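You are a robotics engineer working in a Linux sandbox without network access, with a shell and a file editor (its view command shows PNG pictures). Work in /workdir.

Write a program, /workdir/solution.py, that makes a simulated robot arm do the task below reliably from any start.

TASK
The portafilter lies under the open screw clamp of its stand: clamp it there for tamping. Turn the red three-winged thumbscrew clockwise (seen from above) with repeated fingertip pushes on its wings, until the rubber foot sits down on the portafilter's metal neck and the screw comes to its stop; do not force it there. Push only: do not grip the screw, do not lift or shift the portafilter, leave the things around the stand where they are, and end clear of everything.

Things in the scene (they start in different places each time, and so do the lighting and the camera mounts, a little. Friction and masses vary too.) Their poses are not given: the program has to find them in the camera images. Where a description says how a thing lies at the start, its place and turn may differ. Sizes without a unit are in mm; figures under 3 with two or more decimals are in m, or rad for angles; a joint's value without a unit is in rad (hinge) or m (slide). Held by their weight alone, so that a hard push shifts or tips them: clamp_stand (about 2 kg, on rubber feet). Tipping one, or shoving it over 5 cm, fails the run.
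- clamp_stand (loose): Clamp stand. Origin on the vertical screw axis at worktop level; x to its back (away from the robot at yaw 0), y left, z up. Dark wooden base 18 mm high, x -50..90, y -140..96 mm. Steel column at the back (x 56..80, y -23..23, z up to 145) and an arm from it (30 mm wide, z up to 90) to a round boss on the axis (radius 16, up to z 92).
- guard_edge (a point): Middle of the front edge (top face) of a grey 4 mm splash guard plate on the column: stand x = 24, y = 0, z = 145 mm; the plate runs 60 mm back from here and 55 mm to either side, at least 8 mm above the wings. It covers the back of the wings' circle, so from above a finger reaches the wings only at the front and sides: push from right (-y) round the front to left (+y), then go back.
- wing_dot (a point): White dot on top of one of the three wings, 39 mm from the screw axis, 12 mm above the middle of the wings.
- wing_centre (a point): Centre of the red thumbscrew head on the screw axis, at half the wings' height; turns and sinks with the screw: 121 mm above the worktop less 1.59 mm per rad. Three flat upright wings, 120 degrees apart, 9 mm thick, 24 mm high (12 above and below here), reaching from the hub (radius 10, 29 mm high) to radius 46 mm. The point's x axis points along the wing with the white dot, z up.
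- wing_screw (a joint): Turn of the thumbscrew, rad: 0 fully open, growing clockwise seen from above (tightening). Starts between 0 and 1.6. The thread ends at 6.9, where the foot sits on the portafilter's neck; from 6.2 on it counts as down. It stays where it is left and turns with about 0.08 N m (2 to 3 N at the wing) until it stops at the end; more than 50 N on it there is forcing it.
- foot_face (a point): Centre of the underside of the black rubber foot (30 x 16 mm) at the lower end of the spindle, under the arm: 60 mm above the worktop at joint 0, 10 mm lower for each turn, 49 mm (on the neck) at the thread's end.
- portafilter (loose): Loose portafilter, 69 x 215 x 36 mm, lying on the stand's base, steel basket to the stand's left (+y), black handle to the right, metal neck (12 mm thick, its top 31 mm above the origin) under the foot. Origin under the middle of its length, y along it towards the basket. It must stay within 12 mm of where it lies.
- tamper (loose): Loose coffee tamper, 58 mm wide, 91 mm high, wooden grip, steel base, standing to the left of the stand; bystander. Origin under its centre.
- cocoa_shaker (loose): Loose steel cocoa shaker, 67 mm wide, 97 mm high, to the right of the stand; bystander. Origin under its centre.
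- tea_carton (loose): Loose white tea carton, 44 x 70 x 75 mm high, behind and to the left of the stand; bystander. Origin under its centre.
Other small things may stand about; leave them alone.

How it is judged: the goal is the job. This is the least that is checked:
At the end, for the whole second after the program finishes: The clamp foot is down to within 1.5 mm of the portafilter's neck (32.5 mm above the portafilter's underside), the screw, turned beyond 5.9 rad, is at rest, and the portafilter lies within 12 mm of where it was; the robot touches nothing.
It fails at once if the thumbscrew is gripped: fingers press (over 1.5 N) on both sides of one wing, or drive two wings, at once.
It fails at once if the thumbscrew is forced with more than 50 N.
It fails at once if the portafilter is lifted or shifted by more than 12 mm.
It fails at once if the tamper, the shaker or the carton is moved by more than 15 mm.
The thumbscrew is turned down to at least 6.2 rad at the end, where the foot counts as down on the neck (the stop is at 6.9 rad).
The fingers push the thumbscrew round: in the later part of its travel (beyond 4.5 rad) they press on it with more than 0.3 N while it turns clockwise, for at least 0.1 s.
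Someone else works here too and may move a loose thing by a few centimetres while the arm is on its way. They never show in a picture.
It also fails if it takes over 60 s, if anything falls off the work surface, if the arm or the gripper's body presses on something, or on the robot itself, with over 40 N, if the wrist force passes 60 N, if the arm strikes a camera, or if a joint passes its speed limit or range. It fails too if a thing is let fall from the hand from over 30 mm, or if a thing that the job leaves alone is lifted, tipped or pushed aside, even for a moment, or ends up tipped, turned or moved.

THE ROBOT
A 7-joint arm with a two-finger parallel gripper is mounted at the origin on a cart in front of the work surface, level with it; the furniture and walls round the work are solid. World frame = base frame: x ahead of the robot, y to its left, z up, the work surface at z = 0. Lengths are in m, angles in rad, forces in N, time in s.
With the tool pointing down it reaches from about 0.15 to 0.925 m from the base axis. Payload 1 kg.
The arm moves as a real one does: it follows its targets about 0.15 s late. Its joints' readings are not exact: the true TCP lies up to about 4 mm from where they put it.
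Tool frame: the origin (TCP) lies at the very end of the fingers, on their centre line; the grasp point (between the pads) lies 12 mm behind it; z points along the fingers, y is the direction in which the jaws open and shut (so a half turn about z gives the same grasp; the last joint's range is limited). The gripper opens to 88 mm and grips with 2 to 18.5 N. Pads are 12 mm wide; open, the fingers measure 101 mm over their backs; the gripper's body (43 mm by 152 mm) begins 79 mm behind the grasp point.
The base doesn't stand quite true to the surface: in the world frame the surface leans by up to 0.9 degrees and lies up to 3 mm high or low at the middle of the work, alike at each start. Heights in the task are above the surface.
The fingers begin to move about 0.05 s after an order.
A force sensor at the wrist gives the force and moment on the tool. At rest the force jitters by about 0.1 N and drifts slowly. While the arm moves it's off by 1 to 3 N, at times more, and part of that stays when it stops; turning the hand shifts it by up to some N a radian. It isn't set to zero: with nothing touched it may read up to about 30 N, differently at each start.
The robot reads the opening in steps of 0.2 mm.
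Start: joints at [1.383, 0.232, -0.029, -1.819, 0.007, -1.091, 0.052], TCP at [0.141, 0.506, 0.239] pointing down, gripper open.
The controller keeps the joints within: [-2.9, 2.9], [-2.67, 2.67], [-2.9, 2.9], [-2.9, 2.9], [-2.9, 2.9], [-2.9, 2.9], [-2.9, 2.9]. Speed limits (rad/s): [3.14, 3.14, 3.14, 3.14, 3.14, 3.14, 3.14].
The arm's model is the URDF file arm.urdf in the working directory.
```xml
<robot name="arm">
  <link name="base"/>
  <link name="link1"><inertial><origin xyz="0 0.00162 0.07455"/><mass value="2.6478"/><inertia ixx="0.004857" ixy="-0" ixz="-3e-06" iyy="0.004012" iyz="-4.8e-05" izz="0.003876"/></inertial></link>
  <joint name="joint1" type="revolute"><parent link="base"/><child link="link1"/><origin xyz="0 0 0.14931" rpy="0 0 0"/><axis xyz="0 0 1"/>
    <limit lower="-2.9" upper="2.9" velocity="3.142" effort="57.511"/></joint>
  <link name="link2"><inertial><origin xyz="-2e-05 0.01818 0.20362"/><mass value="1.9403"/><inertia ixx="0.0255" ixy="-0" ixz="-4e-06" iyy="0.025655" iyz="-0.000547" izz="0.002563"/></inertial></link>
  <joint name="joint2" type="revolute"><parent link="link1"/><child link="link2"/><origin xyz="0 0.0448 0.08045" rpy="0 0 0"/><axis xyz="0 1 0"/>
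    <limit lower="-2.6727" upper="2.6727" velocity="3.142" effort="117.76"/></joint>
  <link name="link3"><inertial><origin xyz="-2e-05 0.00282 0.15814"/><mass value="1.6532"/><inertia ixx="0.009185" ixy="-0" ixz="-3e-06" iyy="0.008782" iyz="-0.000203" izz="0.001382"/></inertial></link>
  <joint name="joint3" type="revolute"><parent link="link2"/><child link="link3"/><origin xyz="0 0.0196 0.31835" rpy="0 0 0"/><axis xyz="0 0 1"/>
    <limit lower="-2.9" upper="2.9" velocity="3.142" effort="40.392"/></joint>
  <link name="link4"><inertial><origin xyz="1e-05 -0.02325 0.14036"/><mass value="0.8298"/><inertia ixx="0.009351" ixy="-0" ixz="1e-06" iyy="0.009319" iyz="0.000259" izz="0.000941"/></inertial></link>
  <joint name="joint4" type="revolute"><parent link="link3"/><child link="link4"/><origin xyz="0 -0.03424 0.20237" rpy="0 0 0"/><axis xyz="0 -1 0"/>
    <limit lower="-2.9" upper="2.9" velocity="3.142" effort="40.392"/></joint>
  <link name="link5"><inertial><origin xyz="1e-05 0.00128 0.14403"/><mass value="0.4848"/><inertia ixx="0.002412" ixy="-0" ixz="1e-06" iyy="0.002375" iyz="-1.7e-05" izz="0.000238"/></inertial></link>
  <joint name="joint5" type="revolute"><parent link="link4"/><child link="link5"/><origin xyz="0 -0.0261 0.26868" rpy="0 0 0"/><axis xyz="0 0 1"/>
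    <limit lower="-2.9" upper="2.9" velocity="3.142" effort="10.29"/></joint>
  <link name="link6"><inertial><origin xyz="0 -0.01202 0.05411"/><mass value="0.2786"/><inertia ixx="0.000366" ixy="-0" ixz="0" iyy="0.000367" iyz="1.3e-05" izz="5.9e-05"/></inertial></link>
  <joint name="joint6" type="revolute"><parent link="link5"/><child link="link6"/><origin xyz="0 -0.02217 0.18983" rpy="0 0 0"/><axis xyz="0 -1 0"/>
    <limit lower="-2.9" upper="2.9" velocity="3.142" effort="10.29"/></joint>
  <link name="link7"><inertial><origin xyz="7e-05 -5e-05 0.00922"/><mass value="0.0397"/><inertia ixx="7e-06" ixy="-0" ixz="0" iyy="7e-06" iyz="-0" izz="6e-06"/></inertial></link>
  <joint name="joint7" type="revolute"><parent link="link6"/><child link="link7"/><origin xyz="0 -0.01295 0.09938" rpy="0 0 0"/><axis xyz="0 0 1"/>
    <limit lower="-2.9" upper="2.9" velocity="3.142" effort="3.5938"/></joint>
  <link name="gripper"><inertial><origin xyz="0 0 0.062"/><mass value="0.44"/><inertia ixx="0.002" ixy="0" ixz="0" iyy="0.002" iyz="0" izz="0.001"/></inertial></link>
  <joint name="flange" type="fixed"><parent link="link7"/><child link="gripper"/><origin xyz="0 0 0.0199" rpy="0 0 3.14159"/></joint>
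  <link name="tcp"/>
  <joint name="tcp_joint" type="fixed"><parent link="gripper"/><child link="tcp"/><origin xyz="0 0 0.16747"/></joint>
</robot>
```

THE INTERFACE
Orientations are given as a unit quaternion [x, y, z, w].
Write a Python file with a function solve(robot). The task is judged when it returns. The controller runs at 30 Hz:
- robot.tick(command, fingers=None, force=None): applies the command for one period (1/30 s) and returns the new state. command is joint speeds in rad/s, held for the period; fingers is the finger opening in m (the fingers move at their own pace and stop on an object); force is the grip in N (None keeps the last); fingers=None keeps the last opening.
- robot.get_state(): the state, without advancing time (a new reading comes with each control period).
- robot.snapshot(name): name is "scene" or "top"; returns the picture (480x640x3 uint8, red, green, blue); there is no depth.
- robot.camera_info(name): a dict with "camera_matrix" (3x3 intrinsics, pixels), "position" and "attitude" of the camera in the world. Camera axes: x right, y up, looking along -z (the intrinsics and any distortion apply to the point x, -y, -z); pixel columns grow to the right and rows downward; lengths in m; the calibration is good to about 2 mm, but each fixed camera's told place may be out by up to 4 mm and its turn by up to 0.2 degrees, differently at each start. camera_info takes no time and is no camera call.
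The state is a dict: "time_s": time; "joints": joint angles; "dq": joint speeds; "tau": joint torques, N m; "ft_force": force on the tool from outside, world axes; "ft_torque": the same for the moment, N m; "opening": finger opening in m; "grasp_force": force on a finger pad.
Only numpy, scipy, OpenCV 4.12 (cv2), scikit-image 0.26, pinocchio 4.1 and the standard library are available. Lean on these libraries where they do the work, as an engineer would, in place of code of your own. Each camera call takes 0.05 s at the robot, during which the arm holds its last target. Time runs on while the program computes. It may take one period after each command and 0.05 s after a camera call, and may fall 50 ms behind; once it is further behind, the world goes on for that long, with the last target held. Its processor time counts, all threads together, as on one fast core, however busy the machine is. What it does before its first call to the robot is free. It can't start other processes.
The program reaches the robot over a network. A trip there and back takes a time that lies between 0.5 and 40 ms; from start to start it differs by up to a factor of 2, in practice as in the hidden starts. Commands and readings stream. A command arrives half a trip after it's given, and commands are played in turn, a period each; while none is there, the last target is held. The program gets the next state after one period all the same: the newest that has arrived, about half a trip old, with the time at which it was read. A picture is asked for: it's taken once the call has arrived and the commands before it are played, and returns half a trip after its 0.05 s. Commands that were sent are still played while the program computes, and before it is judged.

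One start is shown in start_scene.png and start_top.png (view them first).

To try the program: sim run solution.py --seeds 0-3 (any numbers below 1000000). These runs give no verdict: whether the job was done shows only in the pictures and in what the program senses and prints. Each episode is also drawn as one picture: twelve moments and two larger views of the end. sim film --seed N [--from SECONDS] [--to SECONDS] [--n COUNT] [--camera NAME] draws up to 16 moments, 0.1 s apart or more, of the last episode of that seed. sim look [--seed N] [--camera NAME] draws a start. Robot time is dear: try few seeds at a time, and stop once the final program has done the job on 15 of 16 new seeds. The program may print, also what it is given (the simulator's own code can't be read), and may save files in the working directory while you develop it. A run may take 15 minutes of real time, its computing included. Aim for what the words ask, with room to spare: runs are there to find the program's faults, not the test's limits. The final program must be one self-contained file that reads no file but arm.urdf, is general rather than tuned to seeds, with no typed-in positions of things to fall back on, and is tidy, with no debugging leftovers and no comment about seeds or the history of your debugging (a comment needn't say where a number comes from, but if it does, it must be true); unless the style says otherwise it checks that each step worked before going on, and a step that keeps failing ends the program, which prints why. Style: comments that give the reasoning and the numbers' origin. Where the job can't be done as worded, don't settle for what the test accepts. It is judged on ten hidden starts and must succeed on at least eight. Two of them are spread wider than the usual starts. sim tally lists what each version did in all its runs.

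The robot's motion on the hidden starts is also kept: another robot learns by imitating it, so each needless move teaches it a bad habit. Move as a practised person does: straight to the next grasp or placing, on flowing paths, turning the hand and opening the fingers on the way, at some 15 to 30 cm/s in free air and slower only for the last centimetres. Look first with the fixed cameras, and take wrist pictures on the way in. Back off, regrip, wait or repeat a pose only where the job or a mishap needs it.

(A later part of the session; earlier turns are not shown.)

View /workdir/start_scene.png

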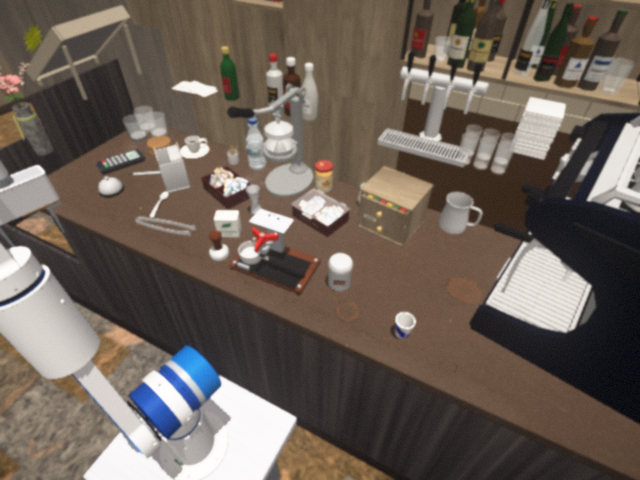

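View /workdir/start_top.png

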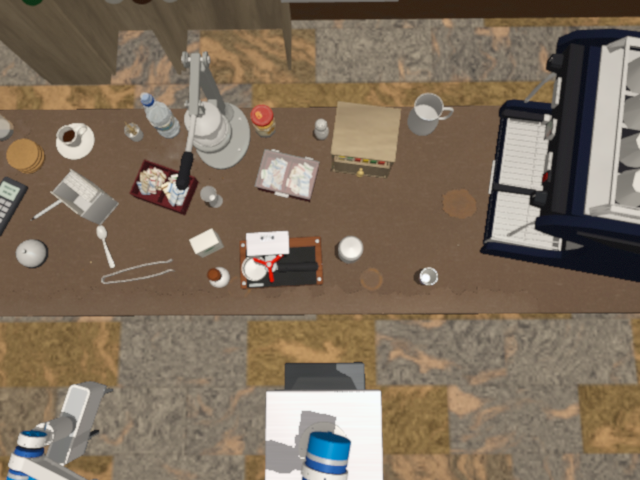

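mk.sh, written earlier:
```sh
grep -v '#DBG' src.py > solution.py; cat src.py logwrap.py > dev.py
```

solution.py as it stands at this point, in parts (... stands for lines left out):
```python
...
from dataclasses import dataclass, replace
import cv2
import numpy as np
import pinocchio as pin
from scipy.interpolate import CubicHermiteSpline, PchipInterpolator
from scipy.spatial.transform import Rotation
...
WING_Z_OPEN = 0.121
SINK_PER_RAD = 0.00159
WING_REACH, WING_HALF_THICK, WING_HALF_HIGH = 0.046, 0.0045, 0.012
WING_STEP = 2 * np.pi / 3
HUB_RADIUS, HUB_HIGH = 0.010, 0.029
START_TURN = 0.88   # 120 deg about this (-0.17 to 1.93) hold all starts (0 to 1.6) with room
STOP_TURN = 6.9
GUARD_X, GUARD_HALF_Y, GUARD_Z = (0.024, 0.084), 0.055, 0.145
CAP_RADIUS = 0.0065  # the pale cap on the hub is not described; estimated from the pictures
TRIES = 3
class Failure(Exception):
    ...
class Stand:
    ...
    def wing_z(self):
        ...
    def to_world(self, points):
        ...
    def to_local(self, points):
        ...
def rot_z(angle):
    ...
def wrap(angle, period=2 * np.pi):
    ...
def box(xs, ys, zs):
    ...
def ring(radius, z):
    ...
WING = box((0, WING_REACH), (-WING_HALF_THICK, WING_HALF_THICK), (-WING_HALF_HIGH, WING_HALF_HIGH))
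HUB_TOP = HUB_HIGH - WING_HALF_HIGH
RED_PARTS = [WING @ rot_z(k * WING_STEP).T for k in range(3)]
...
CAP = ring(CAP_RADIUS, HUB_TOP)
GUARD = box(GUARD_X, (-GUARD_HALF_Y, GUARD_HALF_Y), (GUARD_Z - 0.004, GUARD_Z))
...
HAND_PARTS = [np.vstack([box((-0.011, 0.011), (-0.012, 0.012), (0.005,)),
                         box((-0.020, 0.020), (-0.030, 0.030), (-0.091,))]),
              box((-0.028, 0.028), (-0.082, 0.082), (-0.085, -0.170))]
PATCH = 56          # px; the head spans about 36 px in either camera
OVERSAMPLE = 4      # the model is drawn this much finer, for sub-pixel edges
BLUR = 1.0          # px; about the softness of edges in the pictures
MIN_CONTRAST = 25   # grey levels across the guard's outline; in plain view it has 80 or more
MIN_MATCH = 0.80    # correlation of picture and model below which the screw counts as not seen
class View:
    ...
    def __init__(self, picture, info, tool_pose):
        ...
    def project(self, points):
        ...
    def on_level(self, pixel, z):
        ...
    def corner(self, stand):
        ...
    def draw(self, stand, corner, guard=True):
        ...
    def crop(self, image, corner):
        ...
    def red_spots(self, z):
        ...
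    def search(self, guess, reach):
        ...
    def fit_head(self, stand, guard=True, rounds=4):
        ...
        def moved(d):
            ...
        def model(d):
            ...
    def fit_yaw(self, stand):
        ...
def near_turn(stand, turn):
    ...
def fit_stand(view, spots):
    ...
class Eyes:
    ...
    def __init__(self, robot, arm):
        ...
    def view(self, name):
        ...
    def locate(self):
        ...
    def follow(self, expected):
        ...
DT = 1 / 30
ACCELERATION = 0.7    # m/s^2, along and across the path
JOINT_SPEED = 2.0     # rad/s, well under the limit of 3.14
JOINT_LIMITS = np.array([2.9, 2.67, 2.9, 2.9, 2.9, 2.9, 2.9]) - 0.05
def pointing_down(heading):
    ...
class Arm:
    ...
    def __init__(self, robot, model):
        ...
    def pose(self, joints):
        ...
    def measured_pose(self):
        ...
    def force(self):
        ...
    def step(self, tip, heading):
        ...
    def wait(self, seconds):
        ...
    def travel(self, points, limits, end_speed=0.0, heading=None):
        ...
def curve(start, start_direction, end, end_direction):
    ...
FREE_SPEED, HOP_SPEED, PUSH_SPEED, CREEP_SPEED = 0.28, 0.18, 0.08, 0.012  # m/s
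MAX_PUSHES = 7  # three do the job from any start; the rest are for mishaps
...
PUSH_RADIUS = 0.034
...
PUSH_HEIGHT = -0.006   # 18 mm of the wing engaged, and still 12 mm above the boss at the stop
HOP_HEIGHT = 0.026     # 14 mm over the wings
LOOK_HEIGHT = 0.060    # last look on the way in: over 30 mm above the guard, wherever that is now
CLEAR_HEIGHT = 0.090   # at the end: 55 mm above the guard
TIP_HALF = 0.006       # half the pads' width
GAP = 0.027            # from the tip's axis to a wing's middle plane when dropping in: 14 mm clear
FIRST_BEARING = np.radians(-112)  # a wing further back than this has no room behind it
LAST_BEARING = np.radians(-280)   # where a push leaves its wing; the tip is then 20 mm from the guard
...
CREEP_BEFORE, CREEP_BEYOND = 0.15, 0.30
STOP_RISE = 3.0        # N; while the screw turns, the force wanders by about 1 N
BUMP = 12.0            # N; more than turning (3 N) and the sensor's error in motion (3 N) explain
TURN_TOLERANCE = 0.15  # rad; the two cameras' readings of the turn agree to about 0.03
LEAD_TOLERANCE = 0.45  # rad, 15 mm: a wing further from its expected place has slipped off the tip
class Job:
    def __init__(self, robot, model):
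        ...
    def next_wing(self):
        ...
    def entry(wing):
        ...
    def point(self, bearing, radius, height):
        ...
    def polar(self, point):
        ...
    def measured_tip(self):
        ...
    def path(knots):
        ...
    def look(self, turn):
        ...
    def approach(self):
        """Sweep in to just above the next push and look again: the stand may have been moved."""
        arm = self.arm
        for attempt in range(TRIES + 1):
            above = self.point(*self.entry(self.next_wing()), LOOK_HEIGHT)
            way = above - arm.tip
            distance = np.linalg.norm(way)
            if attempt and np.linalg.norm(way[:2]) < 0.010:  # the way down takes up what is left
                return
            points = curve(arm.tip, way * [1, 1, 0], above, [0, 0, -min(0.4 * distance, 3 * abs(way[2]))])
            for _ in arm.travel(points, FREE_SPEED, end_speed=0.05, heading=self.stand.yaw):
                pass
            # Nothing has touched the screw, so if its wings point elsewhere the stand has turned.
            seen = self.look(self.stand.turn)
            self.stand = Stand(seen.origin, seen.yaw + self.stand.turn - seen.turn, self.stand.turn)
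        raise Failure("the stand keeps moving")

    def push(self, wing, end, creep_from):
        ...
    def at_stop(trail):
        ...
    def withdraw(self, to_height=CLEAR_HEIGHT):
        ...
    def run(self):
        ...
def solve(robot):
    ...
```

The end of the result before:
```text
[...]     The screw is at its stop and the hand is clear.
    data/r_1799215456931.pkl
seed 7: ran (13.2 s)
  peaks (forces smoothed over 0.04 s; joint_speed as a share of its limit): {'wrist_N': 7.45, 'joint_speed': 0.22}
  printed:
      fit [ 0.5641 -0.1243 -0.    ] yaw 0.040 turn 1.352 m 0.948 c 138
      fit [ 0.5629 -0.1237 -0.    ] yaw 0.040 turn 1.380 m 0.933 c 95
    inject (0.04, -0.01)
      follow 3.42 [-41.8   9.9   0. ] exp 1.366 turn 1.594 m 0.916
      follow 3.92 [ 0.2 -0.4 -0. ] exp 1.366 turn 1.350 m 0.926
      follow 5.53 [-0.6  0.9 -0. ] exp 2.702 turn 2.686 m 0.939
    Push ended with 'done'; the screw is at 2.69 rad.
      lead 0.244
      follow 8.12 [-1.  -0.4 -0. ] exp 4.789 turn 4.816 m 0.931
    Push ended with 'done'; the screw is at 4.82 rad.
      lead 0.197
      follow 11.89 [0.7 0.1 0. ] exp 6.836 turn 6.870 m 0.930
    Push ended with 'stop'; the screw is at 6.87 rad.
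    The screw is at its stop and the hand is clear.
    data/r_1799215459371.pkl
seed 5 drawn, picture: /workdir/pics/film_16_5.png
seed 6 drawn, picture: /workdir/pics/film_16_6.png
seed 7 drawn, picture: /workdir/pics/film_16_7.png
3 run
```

```bash
cd /workdir; python3 - <<'E'
s=open('src.py').read()
a='''            seen = self.look(self.stand.turn)
'''
s=s.replace(a,a+'''            shift = np.linalg.norm(seen.origin - self.stand.origin)
            if shift > 0.010:
                print(f"The stand has been moved by {1000 * shift:.0f} mm.")
''')
open('src.py','w').write(s)
E
sh mk.sh; cat solution.py; awk 'length>115' solution.py
```

```text
"""Clamp the portafilter: push the three-winged thumbscrew round until it meets its stop.

The shut fingers serve as one fingertip, so they can never grip a wing. The tip drops in
behind a wing, pushes it round the front of the stand to the left, hops back over the next
wing and pushes again. A picture taken at the end of each push checks it. The last
push slows to a creep and ends when the wrist feels the stop.

Angles round the screw ("bearings") are measured in the stand's frame, anticlockwise from its
back: -90 deg is right, -180 front, -270 left. Tightening makes a bearing more negative.
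"""
from dataclasses import dataclass, replace

import cv2
import numpy as np
import pinocchio as pin
from scipy.interpolate import CubicHermiteSpline, PchipInterpolator
from scipy.spatial.transform import Rotation

cv2.setNumThreads(1)  # processor time counts over all threads, so more of them gain nothing

# The stand and its screw, from the task's description (m, rad).
WING_Z_OPEN = 0.121
SINK_PER_RAD = 0.00159
WING_REACH, WING_HALF_THICK, WING_HALF_HIGH = 0.046, 0.0045, 0.012
WING_STEP = 2 * np.pi / 3
HUB_RADIUS, HUB_HIGH = 0.010, 0.029
START_TURN = 0.88   # 120 deg about this (-0.17 to 1.93) hold all starts (0 to 1.6) with room
STOP_TURN = 6.9
GUARD_X, GUARD_HALF_Y, GUARD_Z = (0.024, 0.084), 0.055, 0.145
CAP_RADIUS = 0.0065  # the pale cap on the hub is not described; estimated from the pictures

TRIES = 3


class Failure(Exception):
    """A step did not work and trying again will not help."""


@dataclass(frozen=True)
class Stand:
    """Pose of the stand (origin on the screw axis at the worktop) and the screw's turn."""
    origin: np.ndarray
    yaw: float
    turn: float  # the dotted wing points to the stand's back at 0, so its bearing is -turn

    @property
    def wing_z(self):
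        return WING_Z_OPEN - SINK_PER_RAD * self.turn

    def to_world(self, points):
        return self.origin + np.asarray(points) @ rot_z(self.yaw).T

    def to_local(self, points):
        return (np.asarray(points) - self.origin) @ rot_z(self.yaw)


def rot_z(angle):
    c, s = np.cos(angle), np.sin(angle)
    return np.array([[c, -s, 0.0], [s, c, 0.0], [0.0, 0.0, 1.0]])


def wrap(angle, period=2 * np.pi):
    return (angle + period / 2) % period - period / 2


def box(xs, ys, zs):
    return np.array([[x, y, z] for x in xs for y in ys for z in zs])


def ring(radius, z):
    a = np.linspace(0, 2 * np.pi, 12, endpoint=False)
    return np.column_stack([radius * np.cos(a), radius * np.sin(a), np.full(12, z)])


# ---------------------------------------------------------------------------------- seeing

# Convex pieces of the head, about the wings' centre with x along the dotted wing.
WING = box((0, WING_REACH), (-WING_HALF_THICK, WING_HALF_THICK), (-WING_HALF_HIGH, WING_HALF_HIGH))
HUB_TOP = HUB_HIGH - WING_HALF_HIGH
RED_PARTS = [WING @ rot_z(k * WING_STEP).T for k in range(3)]
RED_PARTS.append(np.vstack([ring(HUB_RADIUS, -WING_HALF_HIGH), ring(HUB_RADIUS, HUB_TOP)]))
CAP = ring(CAP_RADIUS, HUB_TOP)
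GUARD = box(GUARD_X, (-GUARD_HALF_Y, GUARD_HALF_Y), (GUARD_Z - 0.004, GUARD_Z))
# What the hand may hide, in the tool frame: the shut fingers and the body, both padded.
HAND_PARTS = [np.vstack([box((-0.011, 0.011), (-0.012, 0.012), (0.005,)),
                         box((-0.020, 0.020), (-0.030, 0.030), (-0.091,))]),
              box((-0.028, 0.028), (-0.082, 0.082), (-0.085, -0.170))]

PATCH = 56          # px; the head spans about 36 px in either camera
OVERSAMPLE = 4      # the model is drawn this much finer, for sub-pixel edges
BLUR = 1.0          # px; about the softness of edges in the pictures
MIN_CONTRAST = 25   # grey levels across the guard's outline; in plain view it has 80 or more
MIN_MATCH = 0.80    # correlation of picture and model below which the screw counts as not seen


class View:
    """One picture with its calibration, and the model fits that can be made in it."""

    def __init__(self, picture, info, tool_pose):
        rgb = picture.astype(np.float32)
        self.matrix = np.asarray(info["camera_matrix"], float)
        self.position = np.asarray(info["position"], float)
        self.axes = Rotation.from_quat(info["attitude"]).as_matrix() * [1, -1, -1]
        # R - 2G + B is large for pure red but near zero for greys and for the browns of the
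        # wood. The ceiling makes the wings' lit tops and shaded sides count about alike.
        self.red = np.clip(rgb[..., 0] - 2 * rgb[..., 1] + np.minimum(rgb[..., 2], rgb[..., 1]), 0, 130)
        self.pale = np.ascontiguousarray(rgb[..., 2])  # blue: high only on white and steel
        hidden = np.zeros(self.red.shape, np.uint8)
        for part in HAND_PARTS:
            pixels = self.project(part @ tool_pose.rotation.T + tool_pose.translation)
            cv2.fillConvexPoly(hidden, cv2.convexHull(np.round(pixels).astype(np.int32)), 1)
        self.clear = (1 - hidden).astype(np.float32)

    def project(self, points):
        p = (points - self.position) @ self.axes @ self.matrix.T
        return p[..., :2] / p[..., 2:]

    def on_level(self, pixel, z):
        """The point at height z that is seen in this pixel."""
        ray = self.axes @ np.linalg.solve(self.matrix, [pixel[0], pixel[1], 1.0])
        return self.position + ray * (z - self.position[2]) / ray[2]

    def corner(self, stand):
        """Top left pixel of the patch that is centred on the screw's head."""
        centre = self.project(stand.to_world([0, 0, stand.wing_z]))
        limit = np.array(self.red.shape[::-1]) - PATCH
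        return np.clip(np.round(centre).astype(int) - PATCH // 2, 0, limit)

    def draw(self, stand, corner, guard=True):
        """How much of each pixel of the patch would be red with the stand posed so."""
        canvas = np.zeros((PATCH * OVERSAMPLE,) * 2, np.uint8)
        spin, centre = rot_z(stand.yaw - stand.turn).T, stand.origin + [0, 0, stand.wing_z]
        pieces = [(part @ spin + centre, 255) for part in RED_PARTS] + [(CAP @ spin + centre, 0)]
        if guard:
            pieces.append((stand.to_world(GUARD), 0))
        for points, value in pieces:
            fine = (self.project(points) - corner + 0.5) * OVERSAMPLE - 0.5
            hull = cv2.convexHull(np.round(fine * 16).astype(np.int32))
            cv2.fillConvexPoly(canvas, hull, value, shift=4)
        small = cv2.resize(canvas, (PATCH, PATCH), interpolation=cv2.INTER_AREA)
        return cv2.GaussianBlur(small.astype(np.float32) / 255, (0, 0), BLUR)

    def crop(self, image, corner):
        return image[corner[1]:corner[1] + PATCH, corner[0]:corner[0] + PATCH]

    def red_spots(self, z):
        """World points, at height z, of all red patches that could be part of the head."""
        mask = cv2.dilate((self.red > 65).astype(np.uint8), np.ones((5, 5), np.uint8))
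        _, _, stats, centres = cv2.connectedComponentsWithStats(mask)
        return [self.on_level(c, z) for c, s in zip(centres[1:], stats[1:]) if s[cv2.CC_STAT_AREA] > 100]

    def search(self, guess, reach):
        """Coarse fit: slide the head, in eight phases of its wings, up to `reach` px about."""
        corner = self.corner(guess)
        padded = cv2.copyMakeBorder(self.red, *(reach,) * 4, cv2.BORDER_CONSTANT)
        area = padded[corner[1]:corner[1] + PATCH + 2 * reach, corner[0]:corner[0] + PATCH + 2 * reach]
        tries = []
        for offset in np.arange(-4, 4) * WING_STEP / 8:
            trial = replace(guess, turn=guess.turn + offset)
            scores = cv2.matchTemplate(area, self.draw(trial, corner, guard=False), cv2.TM_CCORR)
            _, score, _, place = cv2.minMaxLoc(scores)
            tries.append((score, place, trial))
        _, place, best = max(tries, key=lambda t: t[0])
        centre = best.to_world([0, 0, best.wing_z])
        found = self.on_level(self.project(centre) + place - reach, centre[2])
        return replace(best, origin=best.origin + found - centre)

    def fit_head(self, stand, guard=True, rounds=4):
        """Gauss-Newton fit of the screw's place and turn; returns it with its correlation.

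        The difference steps (1 mm, 0.04 rad) are wide enough to span the drawing's own grain.
        """
        corner = self.corner(stand)
        clear = self.crop(self.clear, corner)
        seen = (self.crop(self.red, corner) * clear).ravel()
        steps = np.diag([0.001, 0.001, 0.04])

        def moved(d):
            return replace(stand, origin=stand.origin + [d[0], d[1], 0], turn=stand.turn + d[2])

        def model(d):
            return (self.draw(moved(d), corner, guard=guard) * clear).ravel()

        for _ in range(rounds):
            slopes = [(model(d) - model(-d)) / 2 for d in steps]
            basis = np.column_stack([model(np.zeros(3)), np.ones_like(seen) * clear.ravel(), *slopes])
            gain, _, *shift = np.linalg.lstsq(basis, seen, rcond=None)[0]
            if gain < 1:
                return stand, 0.0
            stand = moved(np.clip(np.array(shift) / gain, -4, 4) @ steps)
        drawn = model(np.zeros(3))
        return stand, float(np.corrcoef(drawn, seen)[0, 1]) if drawn.any() else 0.0

    def fit_yaw(self, stand):
        """Turn the guard's outline about the screw until it lies on a pale-to-dark edge.

        Returns the stand with the new yaw (the wings keep their direction in the world) and
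        the mean contrast along the outline. The outline may slide a little, so that an error
        in the screw's place does not turn into one of yaw.
        """
        xs, ys = np.linspace(GUARD_X[0] + 0.005, GUARD_X[1] - 0.005, 8), np.linspace(-0.05, 0.05, 16)
        edge = np.vstack([box(GUARD_X, ys, (GUARD_Z,)), box(xs, (-GUARD_HALF_Y, GUARD_HALF_Y), (GUARD_Z,))])
        outward = np.vstack([box((-1, 1), 0 * ys, (0,)), box(0 * xs, (-1, 1), (0,))])
        middle = np.array([np.mean(GUARD_X), 0, 0])
        yaw, slide = stand.yaw, np.zeros(3)
        # First about the screw axis, then more finely about the plate's own middle.
        for pivot, turns, slides in ((np.zeros(3), np.arange(-1.0, 1.0, 0.04), (-0.002, 0.002)),
                                     (middle, np.linspace(-0.08, 0.08, 17), np.linspace(-0.003, 0.003, 5))):
            shifts = box(slides, slides, (0,))
            spins = np.array([rot_z(yaw + t).T for t in turns])
            base = stand.origin + slide + rot_z(yaw) @ pivot
            samples = []
            for side in (-0.003, 0.003):
                points = base + ((edge + side * outward - pivot) @ spins)[:, None] + shifts[None, :, None]
                pixels = self.project(points).reshape(-1, len(edge), 2).astype(np.float32)
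                samples.append([cv2.remap(image, pixels, None, cv2.INTER_LINEAR)
                                for image in (self.pale, self.clear)])
            (inner, inner_clear), (outer, outer_clear) = samples
            contrast = (np.maximum(inner - outer, 0) * inner_clear * outer_clear).mean(axis=1)
            i, j = np.unravel_index(contrast.argmax(), (len(turns), len(shifts)))
            yaw, slide = yaw + turns[i], slide + shifts[j]
        return replace(stand, yaw=yaw, turn=stand.turn + yaw - stand.yaw), float(contrast.max())


def near_turn(stand, turn):
    """The wings look the same every 120 deg: take the reading that is closest to `turn`."""
    return replace(stand, turn=turn + wrap(stand.turn - turn, WING_STEP))


def fit_stand(view, spots):
    """Fit head and guard at the red spot most like the screw; None if the fit is a poor one."""
    fits = [view.fit_head(view.search(Stand(spot * [1, 1, 0], 0.0, START_TURN), 10), guard=False, rounds=2)
            for spot in spots]
    if not fits:
        return None
    stand, contrast = view.fit_yaw(max(fits, key=lambda fit: fit[1])[0])
    stand, match = view.fit_head(near_turn(stand, START_TURN), rounds=3)
    return stand if match > MIN_MATCH and contrast > MIN_CONTRAST else None


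class Eyes:
    """Finds the stand with both cameras, then follows it with the scene camera alone.

    The hand hides the screw from the top camera once it is over it.
    """

    def __init__(self, robot, arm):
        self.robot, self.arm = robot, arm
        self.scene_error = np.zeros(3)  # where the scene camera puts the stand, less where it is

    def view(self, name):
        picture = self.robot.snapshot(name)
        self.arm.state = self.robot.get_state()
        return View(picture, self.robot.camera_info(name), self.arm.measured_pose())

    def locate(self):
        for _ in range(TRIES):
            top, scene = self.view("top"), self.view("scene")
            by_top = fit_stand(top, top.red_spots(WING_Z_OPEN))
            by_scene = by_top and fit_stand(scene, [by_top.origin])
            if by_scene and abs(by_scene.yaw - by_top.yaw) > 0.1:
                # Seen aslant, the guard can merge with pale things behind it; trust the top view.
                by_scene = replace(by_scene, yaw=by_top.yaw, turn=by_top.turn)
            if by_scene:
                break
        else:
            raise Failure("the thumbscrew and its guard were not found in both cameras")
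        # Each camera fixes the head across its line of sight, and the worktop fixes its height.
        # All three are good to about 3 mm, so they are weighted alike.
        rows, values = [np.array([[0.0, 0.0, 1.0]])], [[0.0]]
        for view, fit in ((top, by_top), (scene, by_scene)):
            ray = fit.to_world([0, 0, fit.wing_z]) - view.position
            across = np.eye(3) - np.outer(ray, ray) / (ray @ ray)
            rows.append(across)
            values.append(across @ fit.origin)
        origin = np.linalg.lstsq(np.vstack(rows), np.concatenate(values), rcond=None)[0]
        self.scene_error = by_scene.origin - origin
        return Stand(origin, (by_top.yaw + by_scene.yaw) / 2, (by_top.turn + by_scene.turn) / 2)

    def follow(self, expected):
        """Place and turn of the screw as they are now, or None if it is not seen.

        The search reaches 32 px, which is 8 cm or more. The yaw is kept as it was, because the
        hand now hides much of the guard.
        """
        view = self.view("scene")
        guess = view.search(replace(expected, origin=expected.origin + self.scene_error), 32)
        seen, match = view.fit_head(guess)
        if match < MIN_MATCH:
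            return None
        return near_turn(replace(seen, origin=seen.origin - self.scene_error), expected.turn)


# ---------------------------------------------------------------------------------- moving

DT = 1 / 30
ACCELERATION = 0.7    # m/s^2, along and across the path
JOINT_SPEED = 2.0     # rad/s, well under the limit of 3.14
JOINT_LIMITS = np.array([2.9, 2.67, 2.9, 2.9, 2.9, 2.9, 2.9]) - 0.05


def pointing_down(heading):
    return rot_z(heading) @ np.diag([1.0, -1.0, -1.0])


class Arm:
    """Leads the fingertip along paths, pointing down, by inverse kinematics on the joint targets."""

    def __init__(self, robot, model):
        self.robot, self.model, self.data = robot, model, model.createData()
        self.tcp = model.getFrameId("tcp")
        self.state = robot.get_state()
        self.target = np.array(self.state["joints"], float)
        pose = self.pose(self.target)
        self.tip = pose.translation.copy()
        self.heading = np.arctan2(pose.rotation[1, 0], pose.rotation[0, 0])
        self.speed = 0.0

    def pose(self, joints):
        pin.framesForwardKinematics(self.model, self.data, joints)
        return self.data.oMf[self.tcp].copy()

    def measured_pose(self):
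        return self.pose(np.array(self.state["joints"], float))

    @property
    def force(self):
        return np.array(self.state["ft_force"], float)

    def step(self, tip, heading):
        """One control period towards this fingertip target, with the fingers shut."""
        joints = self.target.copy()
        for _ in range(3):
            pose = self.pose(joints)
            error = np.concatenate([tip - pose.translation, pin.log3(pointing_down(heading) @ pose.rotation.T)])
            jacobian = pin.computeFrameJacobian(self.model, self.data, joints, self.tcp, pin.LOCAL_WORLD_ALIGNED)
            # Joint 3 is left alone: that uses up the spare freedom and keeps the elbow up.
            jacobian[:, 2] = 0
            joints += jacobian.T @ np.linalg.solve(jacobian @ jacobian.T + 1e-5 * np.eye(6), error)
        if np.any(np.abs(joints) > JOINT_LIMITS):
            raise Failure("the path leaves the joints' range")
        speeds = (joints - self.target) / DT
        speeds /= max(1.0, np.abs(speeds).max() / JOINT_SPEED)
        self.state = self.robot.tick(speeds, fingers=0.0, force=10.0)
        self.target += speeds * DT
        self.tip, self.heading = np.array(tip), heading

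    def wait(self, seconds):
        self.speed = 0.0
        for _ in range(round(seconds / DT)):
            self.step(self.tip, self.heading)

    def travel(self, points, limits, end_speed=0.0, heading=None):
        """Follow closely spaced points as fast as their speed limits and the bends allow.

        Yields after every period, so that the caller can watch the force and break off.
        """
        lengths = np.maximum(np.linalg.norm(np.diff(points, axis=0), axis=1), 1e-9)
        directions = np.diff(points, axis=0) / lengths[:, None]
        bends = np.linalg.norm(np.diff(directions, axis=0), axis=1) / lengths[1:]
        speeds = np.broadcast_to(limits, len(points)).astype(float)
        speeds[1:-1] = np.minimum(speeds[1:-1], np.sqrt(ACCELERATION / (bends + 1e-9)))
        speeds[0], speeds[-1] = self.speed, end_speed
        for i in range(1, len(speeds)):
            speeds[i] = min(speeds[i], np.sqrt(speeds[i - 1] ** 2 + 2 * ACCELERATION * lengths[i - 1]))
        for i in range(len(speeds) - 2, -1, -1):
            speeds[i] = min(speeds[i], np.sqrt(speeds[i + 1] ** 2 + 2 * ACCELERATION * lengths[i]))
        times = np.concatenate([[0], np.cumsum(2 * lengths / (speeds[1:] + speeds[:-1]))])
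        start = self.heading
        swing = 0.0 if heading is None else heading - start
        count = max(1, int(np.ceil(times[-1] / DT)))
        for share in np.arange(1, count + 1) / count:
            t = share * times[-1]
            self.speed = np.interp(t, times, speeds)
            self.step([np.interp(t, times, axis) for axis in points.T], start + swing * share ** 2 * (3 - 2 * share))
            yield


def curve(start, start_direction, end, end_direction):
    """Smooth path between two points; the direction vectors' lengths set how far it swings."""
    return CubicHermiteSpline([0, 1], [start, end], [start_direction, end_direction])(np.linspace(0, 1, 200))


# ---------------------------------------------------------------------------------- the job

FREE_SPEED, HOP_SPEED, PUSH_SPEED, CREEP_SPEED = 0.28, 0.18, 0.08, 0.012  # m/s
MAX_PUSHES = 7  # three do the job from any start; the rest are for mishaps

# The tip may be some 8 mm off (cameras plus joint readings). At this radius its 13 mm width
# then still misses the hub (10 mm) and stays on the wing (46 mm).
PUSH_RADIUS = 0.034
# Heights of the tip above the wings' middle.
PUSH_HEIGHT = -0.006   # 18 mm of the wing engaged, and still 12 mm above the boss at the stop
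HOP_HEIGHT = 0.026     # 14 mm over the wings
LOOK_HEIGHT = 0.060    # last look on the way in: over 30 mm above the guard, wherever that is now
CLEAR_HEIGHT = 0.090   # at the end: 55 mm above the guard
TIP_HALF = 0.006       # half the pads' width
GAP = 0.027            # from the tip's axis to a wing's middle plane when dropping in: 14 mm clear
FIRST_BEARING = np.radians(-112)  # a wing further back than this has no room behind it
LAST_BEARING = np.radians(-280)   # where a push leaves its wing; the tip is then 20 mm from the guard
# Slow travel before and beyond the expected place of the stop, rad (5 and 10 mm at the tip).
CREEP_BEFORE, CREEP_BEYOND = 0.15, 0.30
STOP_RISE = 3.0        # N; while the screw turns, the force wanders by about 1 N
BUMP = 12.0            # N; more than turning (3 N) and the sensor's error in motion (3 N) explain
TURN_TOLERANCE = 0.15  # rad; the two cameras' readings of the turn agree to about 0.03
LEAD_TOLERANCE = 0.45  # rad, 15 mm: a wing further from its expected place has slipped off the tip


class Job:
    def __init__(self, robot, model):
        self.arm = Arm(robot, model)
        self.eyes = Eyes(robot, self.arm)
        self.stand = self.eyes.locate()
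        # Angle by which a pushed wing runs ahead of the tip. It is measured anew after each
        # push, which also takes out the cameras' and the arm's errors where the stop will come.
        self.lead = np.arcsin((WING_HALF_THICK + TIP_HALF) / PUSH_RADIUS)

    def next_wing(self):
        """Bearing of the rearmost wing that the tip can get behind without nearing the guard."""
        return FIRST_BEARING - (FIRST_BEARING + self.stand.turn) % WING_STEP

    @staticmethod
    def entry(wing):
        """Bearing and radius at which the tip drops in behind a wing.

        It goes no further back than the stand's right (18 mm from the guard); where that is
        close to the wing, it keeps its distance by dropping in further out.
        """
        bearing = min(wing + np.arcsin(GAP / PUSH_RADIUS), -np.pi / 2)
        return bearing, min(GAP / np.sin(bearing - wing), WING_REACH + 0.018)

    def point(self, bearing, radius, height):
        return self.stand.to_world(np.stack(
            [radius * np.cos(bearing), radius * np.sin(bearing), self.stand.wing_z + height], axis=-1))

    def polar(self, point):
        """Bearing, radius and height of a world point."""
        x, y, z = self.stand.to_local(point)
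        return np.arctan2(y, x) % (2 * np.pi) - 2 * np.pi, np.hypot(x, y), z - self.stand.wing_z

    def measured_tip(self):
        return self.polar(self.arm.measured_pose().translation)

    @staticmethod
    def path(knots):
        """Flowing path through (bearing, radius, height) knots that overshoots none of them."""
        steps = np.linalg.norm(np.diff(np.array(knots) * [PUSH_RADIUS, 1, 1], axis=0), axis=1) + 1e-6
        along = np.concatenate([[0], np.cumsum(steps)])
        return PchipInterpolator(along, knots)(np.linspace(0, along[-1], 400)).T

    def look(self, turn):
        """The stand as it is now, with the screw near `turn`; the hand rises if it is in the way."""
        for attempt in range(TRIES):
            if attempt:
                self.withdraw(CLEAR_HEIGHT + 0.04 * attempt)
            seen = self.eyes.follow(replace(self.stand, turn=turn))
            if seen:
                return seen
        raise Failure("the thumbscrew can no longer be seen")

    def approach(self):
        """Sweep in to just above the next push and look again: the stand may have been moved."""
        arm = self.arm
        for attempt in range(TRIES + 1):
            above = self.point(*self.entry(self.next_wing()), LOOK_HEIGHT)
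            way = above - arm.tip
            distance = np.linalg.norm(way)
            if attempt and np.linalg.norm(way[:2]) < 0.010:  # the way down takes up what is left
                return
            points = curve(arm.tip, way * [1, 1, 0], above, [0, 0, -min(0.4 * distance, 3 * abs(way[2]))])
            for _ in arm.travel(points, FREE_SPEED, end_speed=0.05, heading=self.stand.yaw):
                pass
            # Nothing has touched the screw, so if its wings point elsewhere the stand has turned.
            seen = self.look(self.stand.turn)
            shift = np.linalg.norm(seen.origin - self.stand.origin)
            if shift > 0.010:
                print(f"The stand has been moved by {1000 * shift:.0f} mm.")
            self.stand = Stand(seen.origin, seen.yaw + self.stand.turn - seen.turn, self.stand.turn)
        raise Failure("the stand keeps moving")

    def push(self, wing, end, creep_from):
        """Drop in behind the wing at bearing `wing` and push it to `end`, in one movement.

        From bearing `creep_from` on, the push is slow and feels for the stop.
        Returns "done", "stop", or "bump" if something unexpected was in the way.
        """
        arm = self.arm
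        now, now_radius, now_height = self.polar(arm.tip)
        knots = [(now, now_radius, now_height)]
        if now_height < HOP_HEIGHT:  # still at the last wing: ease off it and hop over this one
            knots += [(now + 0.25, PUSH_RADIUS, now_height + 0.009),
                      (now + 0.9, PUSH_RADIUS, HOP_HEIGHT - 0.005),
                      (wing + 0.3, PUSH_RADIUS, HOP_HEIGHT)]
        bearing, radius = self.entry(wing)
        knots += [(bearing, radius, WING_HALF_HIGH),
                  (min(bearing, wing + 0.73) - 0.03, (radius + PUSH_RADIUS) / 2, PUSH_HEIGHT),
                  (wing + 0.25, PUSH_RADIUS, PUSH_HEIGHT - 0.0002),
                  (end + self.lead, PUSH_RADIUS, PUSH_HEIGHT - 0.0002 - SINK_PER_RAD * (wing - end))]
        bearings, radii, heights = self.path(knots)
        pushing = np.arange(len(heights)) > np.flatnonzero(heights > PUSH_HEIGHT)[-1]
        limits = np.where(pushing, np.where(bearings - self.lead < creep_from, CREEP_SPEED, PUSH_SPEED), HOP_SPEED)

        untouched, trail = arm.force, []
        for _ in arm.travel(self.point(bearings, radii, heights), limits):
            at, _, height = self.measured_tip()
            if height > HOP_HEIGHT - 0.005:  # in free air: keep up with the sensor's drift
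                untouched += 0.3 * (arm.force - untouched)
            forward = rot_z(self.stand.yaw) @ [np.sin(at), -np.cos(at), 0]
            trail.append((at, (untouched - arm.force) @ forward))
            if arm.speed < 1.5 * CREEP_SPEED and at - self.lead < creep_from + 0.1 and self.at_stop(trail):
                return "stop"
            if np.linalg.norm(arm.force - untouched) > BUMP:
                return "bump"
        arm.wait(0.1)  # the arm runs 0.15 s late; the picture's own delay makes up the rest
        return "done"

    @staticmethod
    def at_stop(trail):
        """True if the tip has stalled while the resistance has risen.

        Only the last half second counts, so the sensor's slow errors drop out; the stall tells
        the stop from a jump in its reading.
        """
        if len(trail) < 15:
            return False
        bearings, resistances = np.array(trail[-15:]).T
        stalled = (bearings[-4] - bearings[-1]) * PUSH_RADIUS < 0.6 * CREEP_SPEED * 3 * DT
        return stalled and resistances[-1] - resistances.min() > STOP_RISE

    def withdraw(self, to_height=CLEAR_HEIGHT):
        """Take the load off at once, ease back from the wing and rise clear."""
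        self.arm.tip, self.arm.speed = self.arm.measured_pose().translation, 0.0
        bearing, radius, height = self.polar(self.arm.tip)
        back = np.clip(-np.pi / 2 - bearing, 0.0, 0.5)  # never towards the guard
        knots = [(bearing, radius, height), (bearing + back / 2, radius, height + 0.008),
                 (bearing + back, radius, to_height)]
        for _ in self.arm.travel(self.point(*self.path(knots)), FREE_SPEED):
            pass

    def run(self):
        in_step = False  # the last push ended as planned, with its wing at the tip
        for _ in range(MAX_PUSHES):
            if not in_step:
                self.approach()
            wing, turn = self.next_wing(), self.stand.turn
            stop = wing - (STOP_TURN - turn)  # this wing's bearing at the thread's end
            last = stop > LAST_BEARING - WING_STEP / 2
            # Without a freshly measured lead, the place of the stop is known less well.
            doubt = 0.0 if in_step else 0.3
            end = stop - CREEP_BEYOND - doubt if last else LAST_BEARING
            outcome = self.push(wing, end, stop + CREEP_BEFORE + doubt)

            bearing, _, height = self.measured_tip()
            pushed = max(wing - (bearing - self.lead), 0.0) if height < WING_HALF_HIGH / 2 else 0.0
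            if last or outcome != "done":
                self.withdraw()
            self.stand = self.look(turn + pushed)
            print(f"Push ended with '{outcome}'; the screw is at {self.stand.turn:.2f} rad.")
            if outcome == "stop" and self.stand.turn > STOP_TURN - TURN_TOLERANCE:
                print("The screw is at its stop and the hand is clear.")
                return

            bearing, _, height = self.measured_tip()
            lead = bearing - (wing - (self.stand.turn - turn))
            in_step = height < 0 and abs(lead - self.lead) < LEAD_TOLERANCE
            if in_step:
                self.lead = lead
            elif height < 0:
                self.withdraw()
            if outcome == "done" and self.stand.turn > STOP_TURN + TURN_TOLERANCE:
                # Past the thread's end cannot be: a third of a turn was counted but never made.
                self.stand = replace(self.stand, turn=self.stand.turn - WING_STEP)
        if in_step:
            self.withdraw()
        raise Failure(f"the screw has not come to its stop after {MAX_PUSHES} pushes")


def solve(robot):
    model = pin.buildModelFromUrdf("arm.urdf")
    try:
        Job(robot, model).run()
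    except Failure as failure:
        print("Gave up:", failure)
            self.step([np.interp(t, times, axis) for axis in points.T], start + swing * share ** 2 * (3 - 2 * share))
```

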